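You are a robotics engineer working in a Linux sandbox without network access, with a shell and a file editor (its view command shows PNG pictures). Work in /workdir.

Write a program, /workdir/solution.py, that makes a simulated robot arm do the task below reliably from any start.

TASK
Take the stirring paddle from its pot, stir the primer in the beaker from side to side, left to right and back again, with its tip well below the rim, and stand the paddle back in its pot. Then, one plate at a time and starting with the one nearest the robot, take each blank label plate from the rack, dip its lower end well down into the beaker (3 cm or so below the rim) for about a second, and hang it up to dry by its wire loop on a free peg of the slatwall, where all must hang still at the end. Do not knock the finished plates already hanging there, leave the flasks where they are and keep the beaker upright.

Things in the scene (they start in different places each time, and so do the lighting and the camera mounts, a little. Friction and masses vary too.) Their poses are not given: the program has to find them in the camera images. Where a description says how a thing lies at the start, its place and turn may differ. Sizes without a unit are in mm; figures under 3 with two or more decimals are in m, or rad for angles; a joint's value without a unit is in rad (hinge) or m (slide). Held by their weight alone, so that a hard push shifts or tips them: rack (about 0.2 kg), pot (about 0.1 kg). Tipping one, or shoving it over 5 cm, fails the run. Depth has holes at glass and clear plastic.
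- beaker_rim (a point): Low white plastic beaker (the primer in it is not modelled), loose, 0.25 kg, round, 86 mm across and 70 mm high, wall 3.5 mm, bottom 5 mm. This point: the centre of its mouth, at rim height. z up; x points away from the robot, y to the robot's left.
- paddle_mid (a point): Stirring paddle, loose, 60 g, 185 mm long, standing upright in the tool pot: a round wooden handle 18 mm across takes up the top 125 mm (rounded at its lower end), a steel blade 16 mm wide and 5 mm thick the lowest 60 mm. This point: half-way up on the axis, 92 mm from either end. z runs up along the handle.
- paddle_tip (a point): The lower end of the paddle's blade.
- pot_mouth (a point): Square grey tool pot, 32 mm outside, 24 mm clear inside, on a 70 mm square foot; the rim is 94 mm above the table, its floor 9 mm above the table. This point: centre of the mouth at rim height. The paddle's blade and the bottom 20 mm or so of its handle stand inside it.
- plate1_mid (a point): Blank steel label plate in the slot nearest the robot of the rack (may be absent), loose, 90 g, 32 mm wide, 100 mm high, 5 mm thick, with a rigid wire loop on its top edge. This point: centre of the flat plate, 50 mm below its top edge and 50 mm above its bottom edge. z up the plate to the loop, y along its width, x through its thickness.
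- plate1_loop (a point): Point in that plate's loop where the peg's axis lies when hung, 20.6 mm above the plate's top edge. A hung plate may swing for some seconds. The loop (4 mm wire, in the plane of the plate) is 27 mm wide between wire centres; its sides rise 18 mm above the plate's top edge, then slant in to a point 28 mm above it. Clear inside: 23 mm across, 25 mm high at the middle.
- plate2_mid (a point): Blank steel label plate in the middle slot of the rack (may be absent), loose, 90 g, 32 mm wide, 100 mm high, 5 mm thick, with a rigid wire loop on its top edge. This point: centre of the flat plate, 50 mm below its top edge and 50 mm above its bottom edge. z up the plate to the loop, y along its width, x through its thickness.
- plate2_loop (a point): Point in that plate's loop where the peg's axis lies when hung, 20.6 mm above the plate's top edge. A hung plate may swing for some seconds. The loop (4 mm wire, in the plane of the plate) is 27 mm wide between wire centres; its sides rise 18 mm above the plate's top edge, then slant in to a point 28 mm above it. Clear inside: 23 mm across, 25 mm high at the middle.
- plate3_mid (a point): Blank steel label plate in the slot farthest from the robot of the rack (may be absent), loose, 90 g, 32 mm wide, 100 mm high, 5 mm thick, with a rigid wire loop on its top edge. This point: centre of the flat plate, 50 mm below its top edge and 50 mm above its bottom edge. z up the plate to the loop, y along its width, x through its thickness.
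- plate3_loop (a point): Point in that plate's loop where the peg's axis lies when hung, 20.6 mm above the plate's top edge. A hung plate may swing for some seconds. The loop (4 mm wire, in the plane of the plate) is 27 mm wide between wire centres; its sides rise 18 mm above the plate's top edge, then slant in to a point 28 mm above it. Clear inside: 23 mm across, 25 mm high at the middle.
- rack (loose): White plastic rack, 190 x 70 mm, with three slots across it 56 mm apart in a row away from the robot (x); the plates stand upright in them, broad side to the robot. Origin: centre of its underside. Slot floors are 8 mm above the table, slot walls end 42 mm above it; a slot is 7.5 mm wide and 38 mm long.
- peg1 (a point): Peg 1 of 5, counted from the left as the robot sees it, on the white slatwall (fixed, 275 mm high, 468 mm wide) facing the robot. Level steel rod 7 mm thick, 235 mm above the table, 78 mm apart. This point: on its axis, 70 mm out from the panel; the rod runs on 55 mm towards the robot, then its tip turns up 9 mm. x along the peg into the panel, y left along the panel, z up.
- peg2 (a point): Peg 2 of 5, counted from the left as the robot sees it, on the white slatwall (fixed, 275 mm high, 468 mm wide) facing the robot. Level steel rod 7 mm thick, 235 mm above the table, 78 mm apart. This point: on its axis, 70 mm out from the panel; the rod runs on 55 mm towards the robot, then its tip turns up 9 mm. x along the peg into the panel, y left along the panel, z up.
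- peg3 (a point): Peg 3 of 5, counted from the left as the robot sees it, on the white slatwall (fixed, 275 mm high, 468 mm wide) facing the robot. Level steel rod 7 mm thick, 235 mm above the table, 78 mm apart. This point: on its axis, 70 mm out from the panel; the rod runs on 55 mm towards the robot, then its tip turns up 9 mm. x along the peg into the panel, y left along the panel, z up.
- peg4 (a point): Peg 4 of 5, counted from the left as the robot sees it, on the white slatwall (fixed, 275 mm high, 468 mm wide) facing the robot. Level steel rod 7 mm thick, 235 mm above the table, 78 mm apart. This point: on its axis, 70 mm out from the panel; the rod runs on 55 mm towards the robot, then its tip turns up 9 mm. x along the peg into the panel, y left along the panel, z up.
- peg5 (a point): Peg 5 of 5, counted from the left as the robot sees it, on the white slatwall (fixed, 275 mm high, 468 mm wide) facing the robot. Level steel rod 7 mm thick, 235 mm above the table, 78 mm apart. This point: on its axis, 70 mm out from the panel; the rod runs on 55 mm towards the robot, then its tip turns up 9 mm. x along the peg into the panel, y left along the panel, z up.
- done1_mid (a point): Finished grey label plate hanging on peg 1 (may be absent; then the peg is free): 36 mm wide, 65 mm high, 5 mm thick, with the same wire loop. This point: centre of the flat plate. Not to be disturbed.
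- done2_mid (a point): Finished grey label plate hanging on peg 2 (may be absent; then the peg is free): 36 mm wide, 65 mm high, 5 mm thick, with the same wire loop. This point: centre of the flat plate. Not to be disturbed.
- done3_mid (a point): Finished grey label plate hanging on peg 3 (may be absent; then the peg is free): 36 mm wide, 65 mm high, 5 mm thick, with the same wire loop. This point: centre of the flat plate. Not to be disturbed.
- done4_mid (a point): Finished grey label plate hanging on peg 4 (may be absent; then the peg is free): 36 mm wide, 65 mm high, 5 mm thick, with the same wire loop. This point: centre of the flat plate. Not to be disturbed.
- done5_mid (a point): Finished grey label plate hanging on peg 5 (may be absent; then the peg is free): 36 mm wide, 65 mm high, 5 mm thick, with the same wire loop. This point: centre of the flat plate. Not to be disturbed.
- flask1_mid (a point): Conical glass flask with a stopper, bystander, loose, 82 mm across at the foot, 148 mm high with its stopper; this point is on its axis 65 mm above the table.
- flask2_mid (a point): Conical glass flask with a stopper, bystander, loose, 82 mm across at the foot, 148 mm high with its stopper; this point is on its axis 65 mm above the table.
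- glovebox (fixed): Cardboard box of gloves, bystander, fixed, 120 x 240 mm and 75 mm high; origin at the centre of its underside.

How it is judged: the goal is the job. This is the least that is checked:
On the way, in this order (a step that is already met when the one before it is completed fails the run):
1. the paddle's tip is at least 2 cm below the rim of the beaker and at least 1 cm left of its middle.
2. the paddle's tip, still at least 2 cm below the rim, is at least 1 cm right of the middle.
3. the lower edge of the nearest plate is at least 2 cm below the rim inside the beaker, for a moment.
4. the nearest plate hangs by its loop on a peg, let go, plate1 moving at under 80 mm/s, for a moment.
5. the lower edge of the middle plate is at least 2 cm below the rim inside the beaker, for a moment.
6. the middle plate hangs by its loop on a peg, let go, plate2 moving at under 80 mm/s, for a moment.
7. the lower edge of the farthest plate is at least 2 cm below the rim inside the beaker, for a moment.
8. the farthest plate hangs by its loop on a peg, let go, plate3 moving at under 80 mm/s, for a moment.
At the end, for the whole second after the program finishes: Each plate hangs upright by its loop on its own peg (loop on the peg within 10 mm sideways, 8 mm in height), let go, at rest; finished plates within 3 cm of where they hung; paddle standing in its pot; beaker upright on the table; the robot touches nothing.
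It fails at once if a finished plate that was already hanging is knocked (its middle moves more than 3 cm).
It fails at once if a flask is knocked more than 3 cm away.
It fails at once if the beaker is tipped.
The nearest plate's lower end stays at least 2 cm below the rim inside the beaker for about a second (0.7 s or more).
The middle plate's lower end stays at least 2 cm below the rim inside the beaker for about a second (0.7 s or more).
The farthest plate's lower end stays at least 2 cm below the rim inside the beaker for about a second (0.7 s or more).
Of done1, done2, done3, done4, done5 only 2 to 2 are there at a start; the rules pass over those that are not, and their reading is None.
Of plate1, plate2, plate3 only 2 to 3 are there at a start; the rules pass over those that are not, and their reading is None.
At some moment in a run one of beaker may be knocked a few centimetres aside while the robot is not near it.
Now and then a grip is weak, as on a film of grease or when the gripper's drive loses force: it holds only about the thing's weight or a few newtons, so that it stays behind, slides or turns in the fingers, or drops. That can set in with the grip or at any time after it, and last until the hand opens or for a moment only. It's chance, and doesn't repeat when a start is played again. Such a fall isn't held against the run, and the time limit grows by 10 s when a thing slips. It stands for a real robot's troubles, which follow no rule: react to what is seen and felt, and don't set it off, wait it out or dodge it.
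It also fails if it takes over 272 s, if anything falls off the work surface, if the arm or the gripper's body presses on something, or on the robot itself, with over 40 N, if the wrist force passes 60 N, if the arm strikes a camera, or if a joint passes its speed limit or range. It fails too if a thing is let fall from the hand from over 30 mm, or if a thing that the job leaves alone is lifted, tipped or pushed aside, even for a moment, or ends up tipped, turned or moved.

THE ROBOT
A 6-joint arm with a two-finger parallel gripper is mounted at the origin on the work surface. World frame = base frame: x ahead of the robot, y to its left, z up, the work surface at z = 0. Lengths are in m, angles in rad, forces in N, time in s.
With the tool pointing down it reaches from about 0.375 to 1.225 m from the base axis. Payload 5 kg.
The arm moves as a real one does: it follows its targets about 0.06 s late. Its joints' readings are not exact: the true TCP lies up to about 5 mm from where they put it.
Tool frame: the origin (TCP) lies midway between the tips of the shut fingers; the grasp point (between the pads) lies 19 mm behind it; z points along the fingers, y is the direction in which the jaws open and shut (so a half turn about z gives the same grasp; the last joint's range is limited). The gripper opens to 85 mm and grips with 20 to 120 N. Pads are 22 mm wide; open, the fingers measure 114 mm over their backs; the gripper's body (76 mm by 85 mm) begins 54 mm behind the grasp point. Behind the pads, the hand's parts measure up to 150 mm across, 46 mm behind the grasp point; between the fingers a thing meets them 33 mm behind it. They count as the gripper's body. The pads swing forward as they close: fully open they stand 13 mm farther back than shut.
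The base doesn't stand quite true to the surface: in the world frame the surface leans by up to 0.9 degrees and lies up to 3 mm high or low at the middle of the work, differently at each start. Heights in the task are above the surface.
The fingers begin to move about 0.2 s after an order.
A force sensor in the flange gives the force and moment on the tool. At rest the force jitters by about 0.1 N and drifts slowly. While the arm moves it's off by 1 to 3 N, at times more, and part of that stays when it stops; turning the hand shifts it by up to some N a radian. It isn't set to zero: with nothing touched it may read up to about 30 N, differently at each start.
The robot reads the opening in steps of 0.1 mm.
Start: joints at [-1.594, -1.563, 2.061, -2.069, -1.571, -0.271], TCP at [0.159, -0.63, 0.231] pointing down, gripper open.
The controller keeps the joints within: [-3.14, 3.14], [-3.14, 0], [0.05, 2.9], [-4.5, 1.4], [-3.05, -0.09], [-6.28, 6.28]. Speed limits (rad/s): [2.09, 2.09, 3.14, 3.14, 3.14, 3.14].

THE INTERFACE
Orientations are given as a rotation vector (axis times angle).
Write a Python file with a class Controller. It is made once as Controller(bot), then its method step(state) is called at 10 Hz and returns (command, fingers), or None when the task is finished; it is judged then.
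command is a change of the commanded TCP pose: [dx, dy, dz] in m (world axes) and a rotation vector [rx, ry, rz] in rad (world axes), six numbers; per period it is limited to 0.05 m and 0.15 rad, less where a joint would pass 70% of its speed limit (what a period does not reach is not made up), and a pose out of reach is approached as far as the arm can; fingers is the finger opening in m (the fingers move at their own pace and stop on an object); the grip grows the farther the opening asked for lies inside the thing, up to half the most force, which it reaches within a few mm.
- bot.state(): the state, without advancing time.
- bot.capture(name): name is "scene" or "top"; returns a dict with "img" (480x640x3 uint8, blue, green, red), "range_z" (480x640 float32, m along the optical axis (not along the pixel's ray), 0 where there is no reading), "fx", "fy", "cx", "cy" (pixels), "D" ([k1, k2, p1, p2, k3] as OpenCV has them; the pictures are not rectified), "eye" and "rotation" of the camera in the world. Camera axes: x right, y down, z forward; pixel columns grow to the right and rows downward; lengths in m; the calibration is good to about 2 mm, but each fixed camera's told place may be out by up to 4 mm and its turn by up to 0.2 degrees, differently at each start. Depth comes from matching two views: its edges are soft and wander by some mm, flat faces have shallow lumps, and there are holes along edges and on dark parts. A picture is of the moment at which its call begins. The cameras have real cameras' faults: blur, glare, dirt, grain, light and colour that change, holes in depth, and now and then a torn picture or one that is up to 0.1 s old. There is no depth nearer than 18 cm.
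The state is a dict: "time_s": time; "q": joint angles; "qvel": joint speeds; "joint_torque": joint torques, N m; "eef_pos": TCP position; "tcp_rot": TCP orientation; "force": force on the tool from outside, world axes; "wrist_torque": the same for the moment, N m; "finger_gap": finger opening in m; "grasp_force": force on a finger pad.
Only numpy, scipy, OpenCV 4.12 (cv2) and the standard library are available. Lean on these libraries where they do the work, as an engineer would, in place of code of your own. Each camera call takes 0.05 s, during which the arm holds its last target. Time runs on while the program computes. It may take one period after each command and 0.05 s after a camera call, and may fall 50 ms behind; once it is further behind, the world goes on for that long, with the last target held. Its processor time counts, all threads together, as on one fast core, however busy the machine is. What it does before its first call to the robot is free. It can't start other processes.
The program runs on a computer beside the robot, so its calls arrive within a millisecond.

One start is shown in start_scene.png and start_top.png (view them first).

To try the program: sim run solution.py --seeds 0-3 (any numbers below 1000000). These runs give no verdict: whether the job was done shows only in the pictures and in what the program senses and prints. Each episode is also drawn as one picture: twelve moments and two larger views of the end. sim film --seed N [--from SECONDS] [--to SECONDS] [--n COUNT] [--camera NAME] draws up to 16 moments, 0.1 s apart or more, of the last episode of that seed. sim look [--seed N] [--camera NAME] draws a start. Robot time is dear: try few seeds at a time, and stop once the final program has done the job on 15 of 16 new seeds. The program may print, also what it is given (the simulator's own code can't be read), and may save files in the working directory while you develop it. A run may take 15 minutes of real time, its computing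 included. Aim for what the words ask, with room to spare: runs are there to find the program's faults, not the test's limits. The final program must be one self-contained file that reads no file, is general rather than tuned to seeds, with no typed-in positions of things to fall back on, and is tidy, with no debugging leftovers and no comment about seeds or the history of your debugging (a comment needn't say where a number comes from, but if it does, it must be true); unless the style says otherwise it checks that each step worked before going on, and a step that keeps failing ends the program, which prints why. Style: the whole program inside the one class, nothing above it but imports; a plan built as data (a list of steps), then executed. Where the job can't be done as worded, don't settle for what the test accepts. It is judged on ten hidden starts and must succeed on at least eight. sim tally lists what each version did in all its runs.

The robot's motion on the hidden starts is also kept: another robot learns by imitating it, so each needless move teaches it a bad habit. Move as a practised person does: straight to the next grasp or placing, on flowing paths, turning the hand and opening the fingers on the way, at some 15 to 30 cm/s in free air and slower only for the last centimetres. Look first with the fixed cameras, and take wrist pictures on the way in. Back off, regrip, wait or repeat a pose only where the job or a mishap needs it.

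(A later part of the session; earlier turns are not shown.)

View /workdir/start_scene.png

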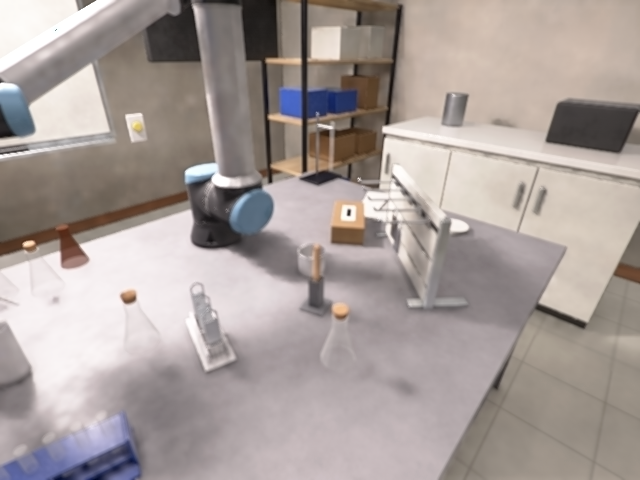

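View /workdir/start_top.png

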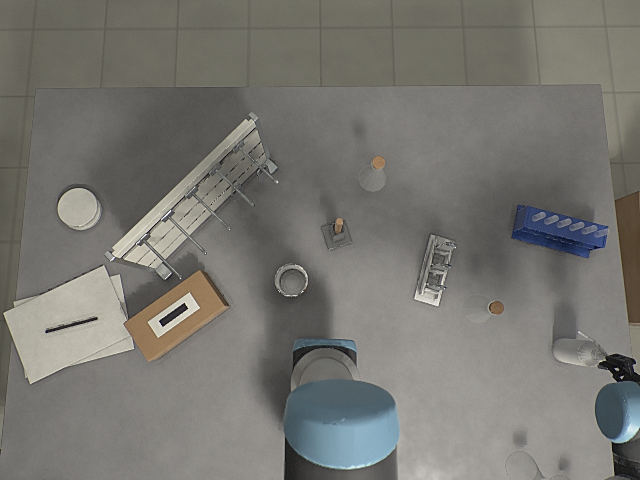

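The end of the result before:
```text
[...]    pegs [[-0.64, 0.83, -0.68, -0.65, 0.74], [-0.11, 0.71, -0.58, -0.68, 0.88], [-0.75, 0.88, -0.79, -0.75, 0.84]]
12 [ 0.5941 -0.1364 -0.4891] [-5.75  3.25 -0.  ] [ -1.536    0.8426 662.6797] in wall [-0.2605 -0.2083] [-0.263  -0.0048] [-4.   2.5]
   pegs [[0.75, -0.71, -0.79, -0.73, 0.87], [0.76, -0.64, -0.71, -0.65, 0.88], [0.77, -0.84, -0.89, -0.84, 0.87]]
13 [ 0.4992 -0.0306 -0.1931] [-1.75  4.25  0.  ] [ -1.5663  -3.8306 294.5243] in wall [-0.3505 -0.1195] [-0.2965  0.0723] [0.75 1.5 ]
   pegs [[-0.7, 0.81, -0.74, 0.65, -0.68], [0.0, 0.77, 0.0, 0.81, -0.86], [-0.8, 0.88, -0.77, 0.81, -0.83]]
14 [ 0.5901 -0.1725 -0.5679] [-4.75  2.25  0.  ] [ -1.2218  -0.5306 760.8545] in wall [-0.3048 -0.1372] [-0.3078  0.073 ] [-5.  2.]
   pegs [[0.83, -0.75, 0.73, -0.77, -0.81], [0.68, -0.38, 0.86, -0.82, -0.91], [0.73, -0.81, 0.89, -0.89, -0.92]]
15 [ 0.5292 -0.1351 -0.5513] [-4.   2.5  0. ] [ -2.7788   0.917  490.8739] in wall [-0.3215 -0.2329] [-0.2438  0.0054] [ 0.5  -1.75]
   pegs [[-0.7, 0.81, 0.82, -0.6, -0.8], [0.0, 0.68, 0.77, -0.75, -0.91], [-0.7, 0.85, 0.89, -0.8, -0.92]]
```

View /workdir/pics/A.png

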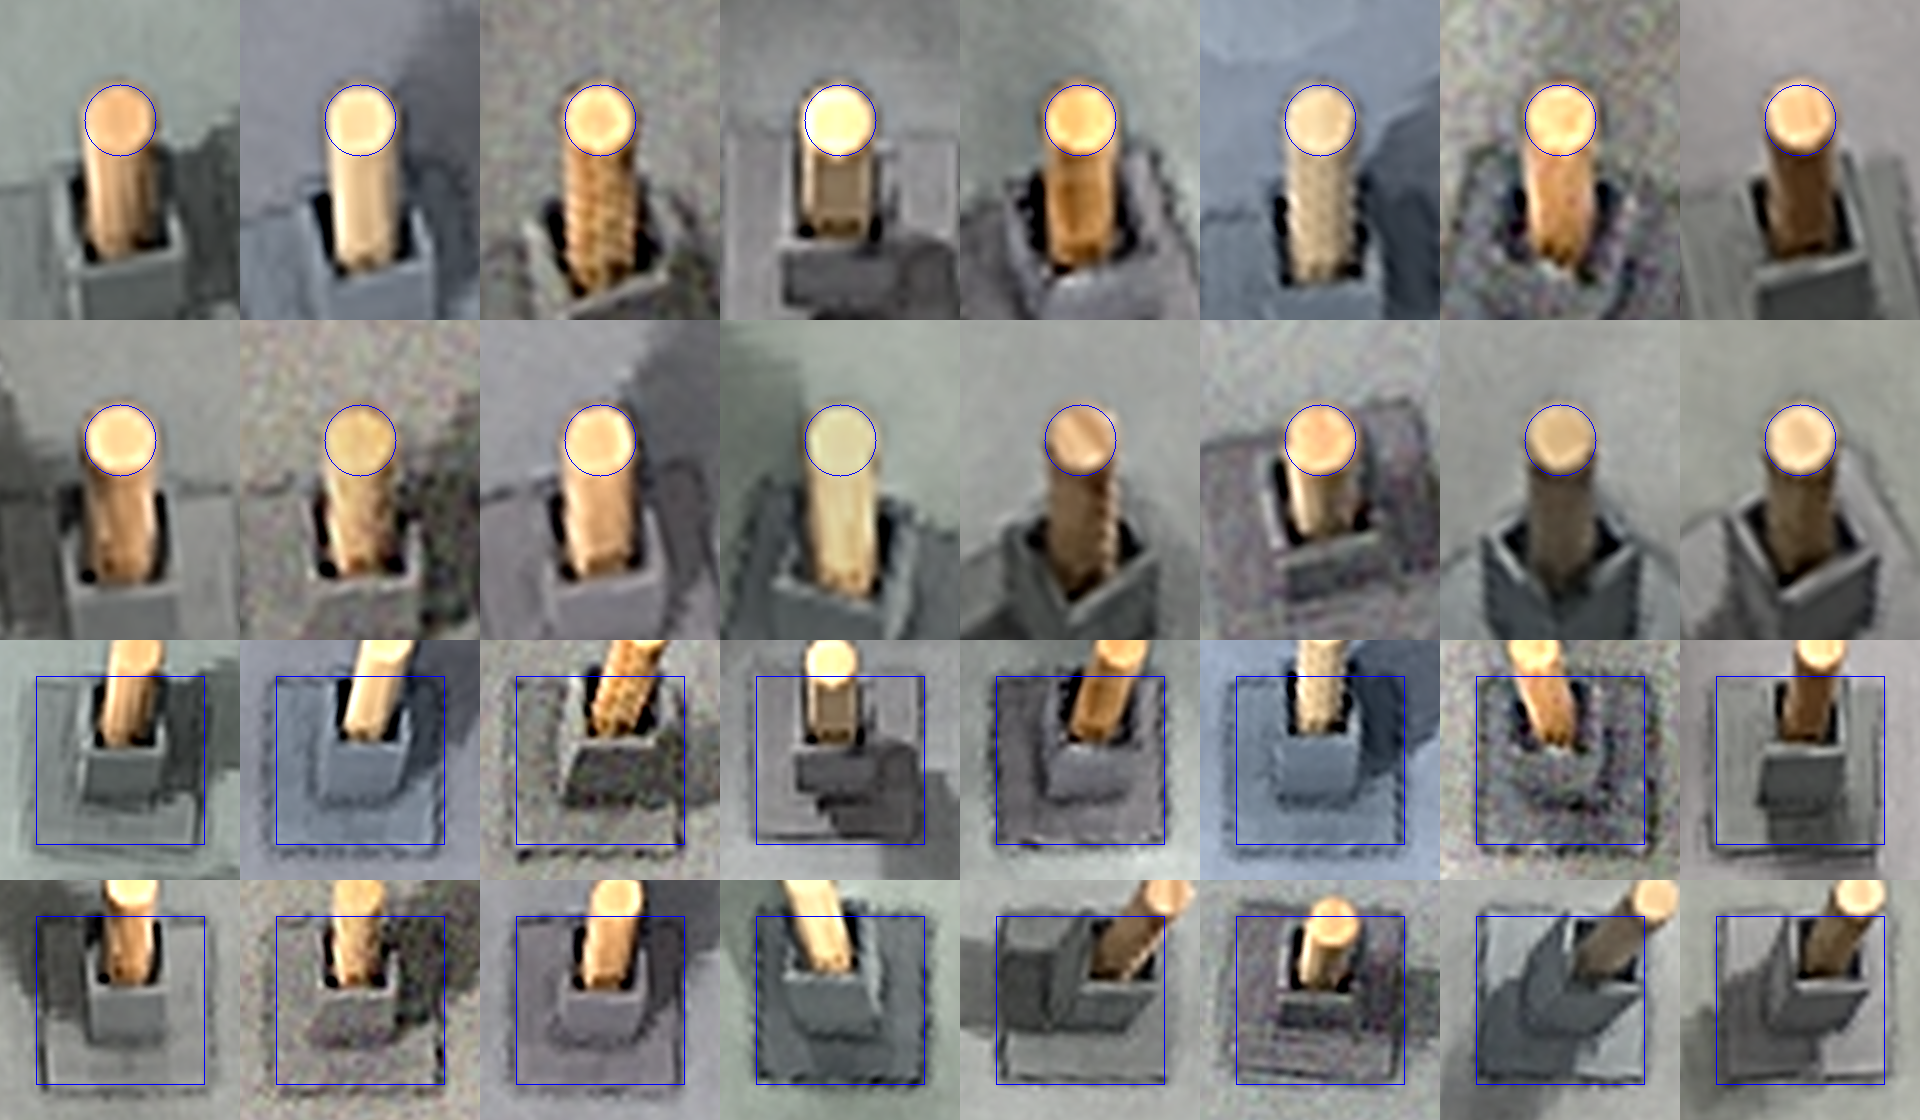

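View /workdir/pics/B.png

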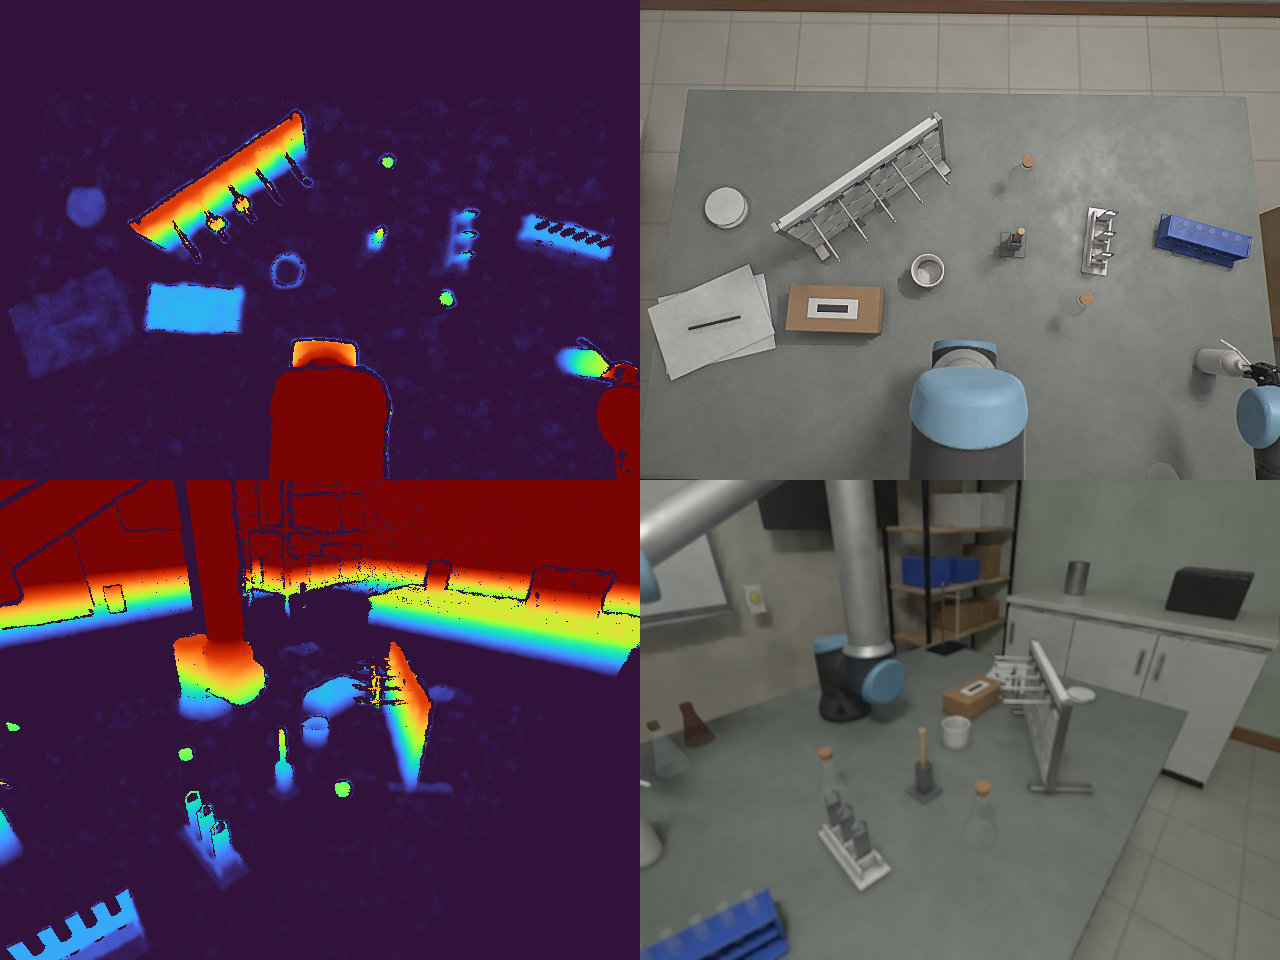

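```bash
cd /workdir; python3 - <<'E'
s=open('dev/p1.py').read()
s=s.replace("AREA = (0.28, 1.0, -0.56, 0.62)","AREA = (0.22, 1.0, -0.58, 0.62)")
a=s.index("        edges = np.vstack([self.rectangle(0.035, 0.035")
s=s[:a]+"        return self.frame(*handle[:2,3])\n"
s+='''
    DOWN = np.diag([1.0, -1.0, -1.0, 1.0])
    FAST, SLOW = 0.28, 0.06

    def __init__(self, bot):
        self.bot = bot
        self.rays, self.lens, self.mount = {}, {}, {}
        self.state = bot.state()
        self.opening = 0.085
        self.held = None
        self.survey()
        self.pose = self.tcp()
        self.script = self.run()

    def survey(self):
        views = [self.look("top", 4), self.look("scene", 4)]
        self.level(views)
        self.wall = self.find_wall(views[0])
        self.rack = self.find_rack(views)
        self.beaker = self.find_beaker(views)[0]
        self.pot = self.find_paddle(views)
        self.flasks = [np.median(b[:, :2], 0) for b in self.find_wood(views, 0.13, 0.155) if len(b) > 30 and np.linalg.norm(np.median(b[:, :2], 0) - self.pot[:2, 3]) > 0.04]
        face = self.grid([0], np.linspace(-0.012, 0.012, 8), np.linspace(0.06, 0.1, 10))
        self.racked = [x for x in (-0.056, 0, 0.056) if self.presence(views, self.apply(self.rack, face + (x, 0, 0))) > 0]
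        self.hanging = {}
        for y in 0.078 * np.arange(2, -3, -1):
            score, x = max((self.presence(views, self.apply(self.wall, face + (x, y, 0.1))), x) for x in np.arange(-0.115, -0.03, 0.005))
            if score > 0.3:
                self.hanging[y] = x
        print(self.racked, self.hanging, self.flasks)

    def tcp(self):
        pose = np.eye(4)
        pose[:3, :3] = Rotation.from_rotvec(self.state["tcp_rot"]).as_matrix()
        pose[:3, 3] = self.state["eef_pos"]
        return np.linalg.inv(self.table) @ pose

    def step(self, state):
        self.state = state
        before = self.table @ self.pose
        try:
            next(self.script)
        except StopIteration:
            return None
        after = self.table @ self.pose
        turn = Rotation.from_matrix(after[:3, :3] @ before[:3, :3].T).as_rotvec()
        return np.r_[after[:3, 3] - before[:3, 3], turn], self.opening

    def curve(self, way):
        base = Rotation.from_matrix(self.pose[:3, :3])
        knots = np.array([np.r_[p[:3, 3], 0.25 * (Rotation.from_matrix(p[:3, :3]) * base.inv()).as_rotvec()] for p in [self.pose] + [w[0] for w in way]])
        legs = np.linalg.norm(np.diff(knots, axis=0), axis=1) + 1e-9
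        points, caps, last = [knots[:1]], [[way[0][1]]], knots[0]
        for i, (_, speed, blend) in enumerate(way):
            corner = knots[i + 1]
            final = i == len(way) - 1
            entry = corner if final else corner + (knots[i] - corner) * min(blend / legs[i], 0.5 if i else 0.9)
            n = 2 + int(np.linalg.norm(entry - last) / 0.002)
            points.append(np.linspace(last, entry, n)[1:]); caps.append(np.full(n - 1, speed))
            if not final:
                last = corner + (knots[i + 2] - corner) * min(blend / legs[i + 1], 0.5)
                t = np.linspace(0, 1, 8 + int(blend / 0.002))[1:, None]
                points.append((1 - t) ** 2 * entry + 2 * t * (1 - t) * corner + t ** 2 * last)
                caps.append(speed + (way[i + 1][1] - speed) * t[:, 0])
        points, caps = np.vstack(points), np.concatenate(caps)
        keep = np.r_[True, np.linalg.norm(np.diff(points, axis=0), axis=1) > 1e-7]
        points, caps = points[keep], caps[keep]
        d = np.diff(points, axis=0); ds = np.linalg.norm(d, axis=1)
        bend = np.linalg.norm(np.diff(d / ds[:, None], axis=0), axis=1) / ds[1:]
        v = np.r_[0, np.minimum(caps[1:-1], np.sqrt(0.9 / (bend + 1e-6))), 0]
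        s = np.r_[0, np.cumsum(ds)]
        a = 2 * 0.7
        v2 = np.minimum(np.minimum.accumulate(v ** 2 - a * s) + a * s, np.minimum.accumulate((v ** 2 + a * s)[::-1])[::-1] - a * s)
        v = np.sqrt(np.maximum(v2, 0))
        t = np.r_[0, np.cumsum(2 * ds / np.maximum(v[1:] + v[:-1], 0.02))]
        ticks = np.linspace(0, t[-1], int(np.ceil(t[-1] / 0.1)) + 1)[1:]
        samples = np.array([np.interp(ticks, t, c) for c in points.T]).T
        poses = np.tile(np.eye(4), (len(samples), 1, 1))
        poses[:, :3, :3] = (Rotation.from_rotvec(samples[:, 3:] / 0.25) * base).as_matrix()
        poses[:, :3, 3] = samples[:, :3]
        return poses

    def move(self, way):
        for self.pose in self.curve(way):
            yield

    def wait(self, n):
        for _ in range(n):
            yield

    def snap(self, tag):
        pass

    def run(self):
        F, S, f = self.FAST, self.SLOW, self.frame
        up = lambda p, h: f(0, 0, h) @ p
        at = lambda p, z: f(0, 0, z - p[2, 3]) @ p
        g = self.pot @ f(0, 0, 0.152) @ self.DOWN
        self.opening = 0.05
        yield from self.move([(at(self.pose, 0.3), F, 0.1), (at(g, 0.28), F, 0.05), (at(g, 0.21), 0.15, 0.01)])
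        yield from self.wait(2); self.snap("hover_paddle")
        yield from self.move([(g, 0.1, 0)])
        self.opening = 0.008
        yield from self.wait(8); self.snap("grasp_paddle")
        b = self.beaker @ f(0, 0, 0.168) @ self.DOWN
        yield from self.move([(up(g, 0.125), 0.15, 0.025), (at(b, 0.27), F, 0.03), (b, 0.15, 0.01), (f(0, .02) @ b, .1, .003), (f(0, -.02) @ b, .1, .003), (f(0, .02) @ b, .1, .003), (b, .1, .01), (at(b, 0.277), .2, .03), (up(g, .125), F, .02), (up(g, 0.1), .1, 0)])
        yield from self.wait(2); self.snap("over_pot")
        yield from self.move([(up(g, .001), 0.08, 0)])
        self.opening = 0.055
        yield from self.wait(6)
        exit_ = [(at(g, 0.25), F, 0.03)]
        free = [y for y in 0.078 * np.arange(2, -3, -1) if y not in self.hanging]
        for x, y in zip(self.racked, free):
            g = self.rack @ f(x, 0, 0.086) @ self.DOWN
            yield from self.move(exit_ + [(at(g, 0.25), F, 0.06), (at(g, 0.16), 0.2, 0)])
            yield from self.wait(2); self.snap("hover_plate")
            yield from self.move([(g, 0.1, 0)])
            self.opening = 0.022
            yield from self.wait(8); self.snap("grasp_plate")
            self.beaker = self.find_beaker([self.look("top"), self.look("scene")])[0]
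            b = self.beaker @ f(0, 0, 0.078 + 0.035, 0.4) @ self.DOWN
            yield from self.move([(at(g, 0.3), 0.2, 0.03), (at(b, 0.3), F, 0.04), (b, 0.15, 0)])
            yield from self.wait(8); self.snap("dip")
            peg = lambda x, h: self.wall @ f(x, y, 0.235 - h - 0.022) @ self.DOWN
            yield from self.move([(at(b, 0.2), 0.2, 0.03), (peg(-0.18, 0.006), F, 0.02), (peg(-0.155, 0.006), .1, 0)])
            yield from self.wait(2); self.snap("pre_peg")
            f0 = self.state["force"]
            for _ in self.move([(peg(-0.135, 0.006), 0.04, 0.005), (peg(-0.115, 0.01), 0.04, 0.005), (peg(-0.07, 0.01), 0.08, 0)]):
                if np.linalg.norm(self.state["force"] - f0) > 8:
                    print("bump", self.state["force"] - f0); self.snap("bump"); return
                yield
            yield from self.wait(2)
            f0 = self.state["force"]
            for _ in self.move([(peg(-0.07, 0.028), 0.012, 0)]):
                if np.linalg.norm(self.state["force"] - f0) > 2.5:
                    break
                yield
            print("seat", (np.linalg.inv(peg(-0.07, 0.0206)) @ self.tcp())[:3, 3], (self.state["force"] - f0) @ self.wall[:3, :3])
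            self.snap("seat")
            self.opening = 0.055
            yield from self.wait(6)
            exit_ = [(peg(-0.09, -0.07), 0.2, 0.03)]
        yield from self.move([(peg(-0.09, -0.07), 0.2, 0.03), (peg(-0.2, -0.1), 0.2, 0)])
        yield from self.wait(20); self.snap("end")
'''
open('dev/p2.py','w').write(s)
E
cat > dev/logger.py <<'E'


import pickle as _pk, time as _tm
_Base = Controller
class Controller(_Base):
    def __init__(self, bot):
        self._log=[]; self._snaps=[]; self._caps=[]; self._key=None
        outer=self
        class B:
            def state(s): return bot.state()
            def capture(s,n):
                st=bot.state(); c=bot.capture(n); outer._caps.append((n,st,c))
                if outer._key is None: outer._key='%d'%(c['eye'][2]*1e8); print('KEY',outer._key)
                return c
        super().__init__(B())
    def snap(self,tag):
        self._snaps.append((tag,len(self._caps)))
        self.bot.capture('top'); self.bot.capture('scene')
    def _dump(self):
        keep={k:v for k,v in self.__dict__.items() if k in('table','wall','rack','pot','beaker','mount','flasks','offset')}
        _pk.dump(dict(log=self._log,snaps=self._snaps,caps=self._caps,**keep),open('/workdir/data/t%s.pkl'%self._key,'wb'))
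    def step(self,state):
        try: r=super().step(state)
        except Exception:
            self._dump(); raise
        self._log.append((state,self.pose.copy(),self.opening))
        if r is None: self._dump()
        return r
E
cat > dev/go.sh <<'E'
#!/bin/bash
# usage: go.sh program seeds [extra]
cd /workdir; cat $1 dev/logger.py $3 > dev/_run.py; sim run dev/_run.py --seeds $2 > out.txt; cat out.txt
python3 - <<'P'
import re,os
t=open('/workdir/out.txt').read()
for blk in re.split(r'(?m)^(?=seed \d+:)',t):
    m=re.match(r'seed (\d+):.*?KEY (\d+)',blk,re.S)
    if m and os.path.exists(f'/workdir/data/t{m[2]}.pkl'): os.rename(f'/workdir/data/t{m[2]}.pkl',f'/workdir/data/r{m[1]}.pkl')
P
E
chmod +x dev/go.sh; dev/go.sh dev/p2.py 0-3; ls pics; df -h . | tail -1
```

```text
seed 0: stopped at 48.04 s: the program stopped with an error, or used up its computing time (48.04 s, 0.14 s of it while the program computed)
  peaks (forces smoothed over 0.04 s; joint_speed as a share of its limit): {'wrist_N': 4.31, 'joint_speed': 0.28}
  printed:
    Traceback (most recent call last):
      File "/workdir/dev/_run.py", line 388, in step
        if r is None: self._dump()
                      ~~~~~~~~~~^^
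      File "/workdir/dev/_run.py", line 382, in _dump
        _pk.dump(dict(log=self._log,snaps=self._snaps,caps=self._caps,**keep),open('/workdir/data/t%s.pkl'%self._key,'wb'))
        ~~~~~~~~^^^^^^^^^^^^^^^^^^^^^^^^^^^^^^^^^^^^^^^^^^^^^^^^^^^^^^^^^^^^^^^^^^^^^^^^^^^^^^^^^^^^^^^^^^^^^^^^^^^^^^^^^^^
    OSError: [Errno 27] File too large
    KEY 127503735
    [-0.056, 0.056] {np.float64(0.0): np.float64(-0.04499999999999994), np.float64(-0.078): np.float64(-0.05499999999999995)} [array([ 0.71064025, -0.1465413 ], dtype=float32), array([ 0.3608712 , -0.29894835], dtype=float32)]
    seat [-3.29424224e-06  1.85152167e-06  6.92218524e-03] [0.67834215 0.0260253  1.29973728]
    seat [-7.95704133e-07 -3.90751091e-05  1.36553346e-03] [-0.03841763  2.04157922  4.05438266]
seed 1: stopped at 13.33 s: the force at the wrist passed 60 N (13.33 s, 0.1 s of it while the program computed)
  peaks (forces smoothed over 0.04 s; joint_speed as a share of its limit): {'wrist_N': 63.6, 'joint_speed': 0.25}
  printed:
    KEY 129772786
    [-0.056, 0, 0.056] {np.float64(0.078): np.float64(-0.06499999999999996), np.float64(-0.078): np.float64(-0.08499999999999998)} [array([ 0.68295264, -0.14317586], dtype=float32), array([ 0.39089704, -0.27969214], dtype=float32)]
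seed 2: stopped at 48.78 s: the program stopped with an error, or used up its computing time (48.78 s, 0.08 s of it while the program computed)
  peaks (forces smoothed over 0.04 s; joint_speed as a share of its limit): {'wrist_N': 16.1, 'joint_speed': 0.27}
  printed:
    Traceback (most recent call last):
      File "/workdir/dev/_run.py", line 388, in step
        if r is None: self._dump()
                      ~~~~~~~~~~^^
      File "/workdir/dev/_run.py", line 382, in _dump
        _pk.dump(dict(log=self._log,snaps=self._snaps,caps=self._caps,**keep),open('/workdir/data/t%s.pkl'%self._key,'wb'))
        ~~~~~~~~^^^^^^^^^^^^^^^^^^^^^^^^^^^^^^^^^^^^^^^^^^^^^^^^^^^^^^^^^^^^^^^^^^^^^^^^^^^^^^^^^^^^^^^^^^^^^^^^^^^^^^^^^^^
    OSError: [Errno 27] File too large
    KEY 129708202
    [-0.056, 0.056] {np.float64(0.078): np.float64(-0.07499999999999997), np.float64(0.0): np.float64(-0.06499999999999996)} [array([ 0.78247297, -0.25692704], dtype=float32), array([ 0.41515863, -0.38636947], dtype=float32)]
    seat [-5.73333329e-05 -3.39252598e-05  1.42093475e-03] [0.40126424 0.8629382  2.74803392]
    seat [-4.01387730e-05 -5.23943611e-05  1.42156355e-03] [-0.34512762  1.82367564  2.80689936]
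seed 3: stopped at 47.28 s: the program stopped with an error, or used up its computing time (47.28 s, 0.07 s of it while the program computed)
  peaks (forces smoothed over 0.04 s; joint_speed as a share of its limit): {'wrist_N': 25.69, 'joint_speed': 0.27}
  printed:
    Traceback (most recent call last):
      File "/workdir/dev/_run.py", line 388, in step
        if r is None: self._dump()
                      ~~~~~~~~~~^^
      File "/workdir/dev/_run.py", line 382, in _dump
        _pk.dump(dict(log=self._log,snaps=self._snaps,caps=self._caps,**keep),open('/workdir/data/t%s.pkl'%self._key,'wb'))
        ~~~~~~~~^^^^^^^^^^^^^^^^^^^^^^^^^^^^^^^^^^^^^^^^^^^^^^^^^^^^^^^^^^^^^^^^^^^^^^^^^^^^^^^^^^^^^^^^^^^^^^^^^^^^^^^^^^^
    OSError: [Errno 27] File too large
    KEY 129384003
    [0, 0.056] {np.float64(0.156): np.float64(-0.08499999999999998), np.float64(-0.156): np.float64(-0.07999999999999997)} [array([ 0.37558997, -0.31316233], dtype=float32), array([ 0.6942609 , -0.09597865], dtype=float32)]
    seat [-5.18852064e-05 -4.59593389e-05 -9.23274067e-04] [-0.20871025  1.91223562  2.69826816]
    seat [ 1.95039751e-04 -2.43695162e-05 -9.54220522e-05] [-1.06993584  6.62505015 11.56372321]
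seed 0 drawn, picture: /workdir/pics/film_20_0.png
seed 1 drawn, picture: /workdir/pics/film_20_1.png
seed 2 drawn, picture: /workdir/pics/film_20_2.png
seed 3 drawn, picture: /workdir/pics/film_20_3.png
4 run
A.png
B.png
film_20_0.png
film_20_1.png
film_20_2.png
film_20_3.png
m_scene.png
m_top.png
v_scene.png
v_top.png
/dev/vda        252G  2.7G   79G   4% /
```

View /workdir/pics/film_20_0.png

```bash
cd /workdir; ls -la data/r*; sim film --seed 1 --from 10 --to 13.3 --n 12
```

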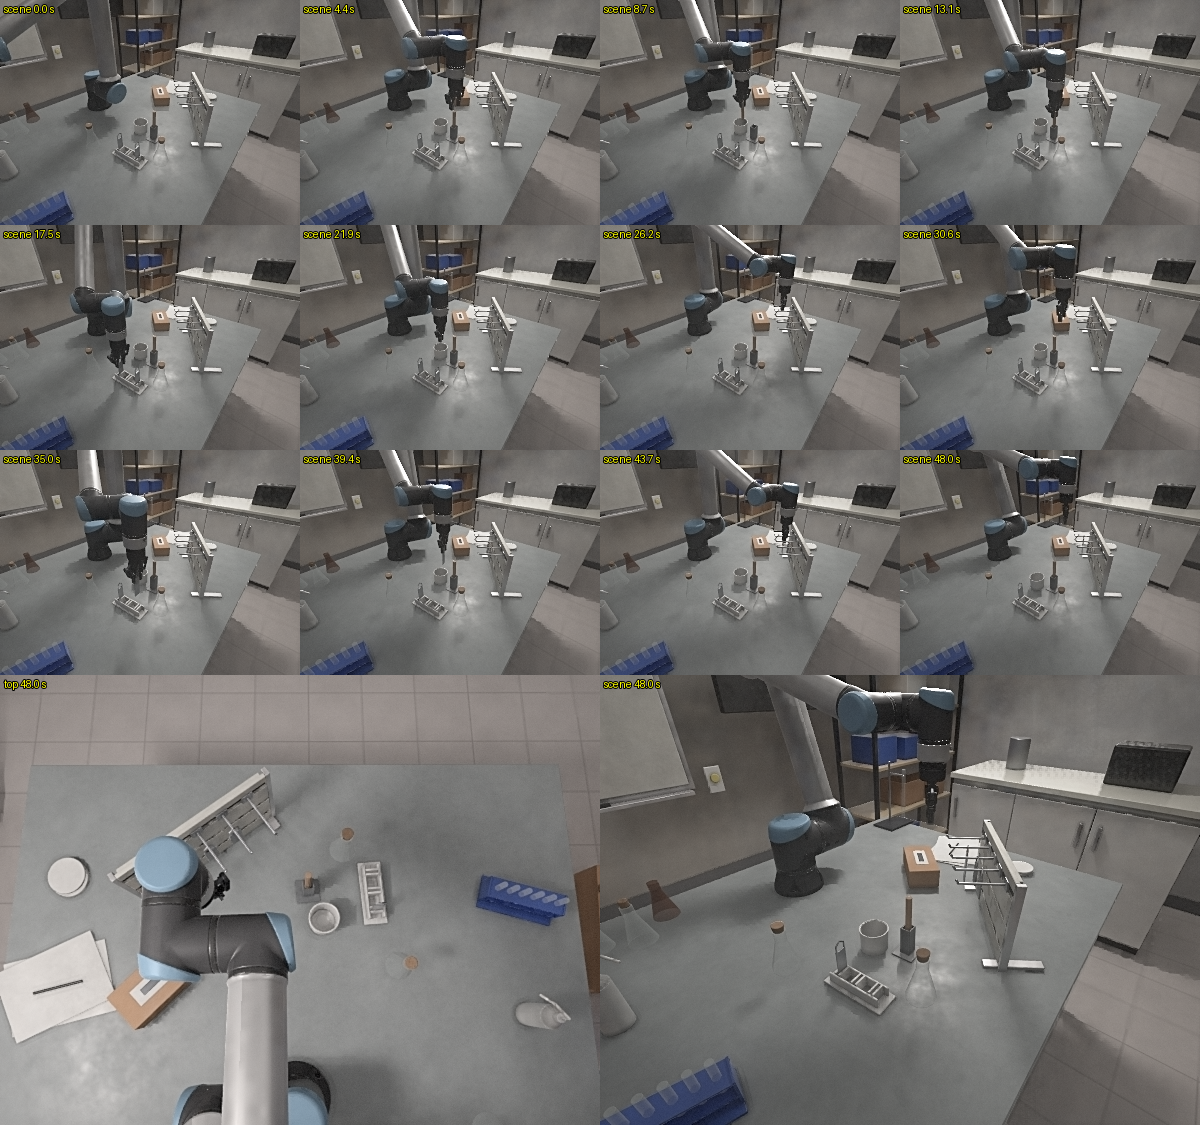

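```text
-rw-r--r-- 1 agent agent 67108864 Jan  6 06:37 data/r0.pkl
-rw-r--r-- 1 agent agent 67108864 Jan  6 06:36 data/r2.pkl
-rw-r--r-- 1 agent agent 67108864 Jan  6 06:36 data/r3.pkl
picture: /workdir/pics/part_0_1.png
```

View /workdir/pics/part_0_1.png

```bash
cd /workdir; cat > dev/salv.py <<'E'
import pickle,numpy as np
np.set_printoptions(precision=1,suppress=True,linewidth=200)
for s in (0,2,3):
    u=pickle._Unpickler(open(f'data/r{s}.pkl','rb'))
    try: u.load()
    except Exception as e: pass
    st=u.metastack+[u.stack]
    top=st[1]; log,snaps=top[1],top[3]; caps=[x for x in st[2] if isinstance(x,tuple)]
    print(s,len(log),snaps,len(caps))
    pickle.dump(dict(log=log,snaps=snaps,caps=caps),open(f'data/q{s}.pkl','wb'))
E
python3 dev/salv.py; cat > dev/plot.py <<'E'
import pickle,sys,numpy as np,cv2
d=pickle.load(open(sys.argv[1],'rb')); L=d['log']
t=np.array([l[0]['time_s'] for l in L]); F=np.array([l[0]['force'] for l in L]); F-=F[0]
rows=[('F',F,-8,8),('gap',np.array([[l[0]['finger_gap'],l[2]] for l in L])*1000,0,60),('gf',np.array([[l[0]['grasp_force']] for l in L]),0,80),('z',np.array([[l[0]['eef_pos'][2]] for l in L]),0,.4),('M',np.array([l[0]['wrist_torque']-L[0][0]['wrist_torque'] for l in L]),-1,1)]
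ims=[]
for n,a,lo,hi in rows:
    im=np.full((220,1800,3),255,'u1')
    for k in range(0,int(t[-1]),2): x=int(k/t[-1]*1790); cv2.line(im,(x,0),(x,220),(225,225,225)); cv2.putText(im,str(k),(x,215),0,.35,(0,0,0))
    for k in range(5): cv2.line(im,(0,k*55),(1800,k*55),(200,200,200))
    for j in range(a.shape[1]): cv2.polylines(im,[np.c_[t/t[-1]*1790,220-(a[:,j]-lo)/(hi-lo)*220].astype('i4')],False,[(0,0,255),(0,160,0),(255,0,0)][j])
    cv2.putText(im,f'{n} {lo}..{hi}',(5,15),0,.5,(0,0,0)); ims.append(im)
cv2.imwrite('/workdir/pics/A.png',np.vstack(ims))
E
python3 dev/plot.py data/q0.pkl
```

View /workdir/pics/A.png

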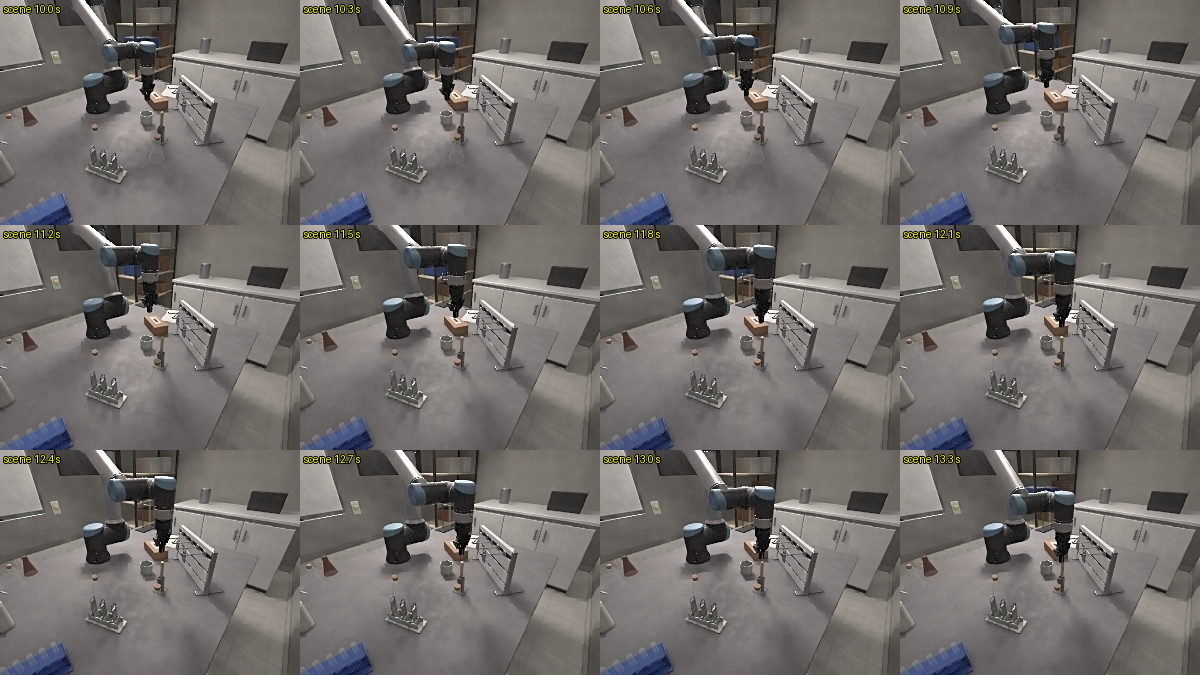

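```text
0 460 [('hover_paddle', 8), ('grasp_paddle', 10), ('over_pot', 12), ('hover_plate', 14), ('grasp_plate', 16), ('dip', 20), ('pre_peg', 22), ('seat', 24), ('hover_plate', 26), ('grasp_plate', 28), ('dip', 32), ('pre_peg', 34), ('seat', 36), ('end', 38)] 31
2 468 [('hover_paddle', 8), ('grasp_paddle', 10), ('over_pot', 12), ('hover_plate', 14), ('grasp_plate', 16), ('dip', 20), ('pre_peg', 22), ('seat', 24), ('hover_plate', 26), ('grasp_plate', 28), ('dip', 32), ('pre_peg', 34), ('seat', 36), ('end', 38)] 31
3 453 [('hover_paddle', 8), ('grasp_paddle', 10), ('over_pot', 12), ('hover_plate', 14), ('grasp_plate', 16), ('dip', 20), ('pre_peg', 22), ('seat', 24), ('hover_plate', 26), ('grasp_plate', 28), ('dip', 32), ('pre_peg', 34), ('seat', 36), ('end', 38)] 31
```

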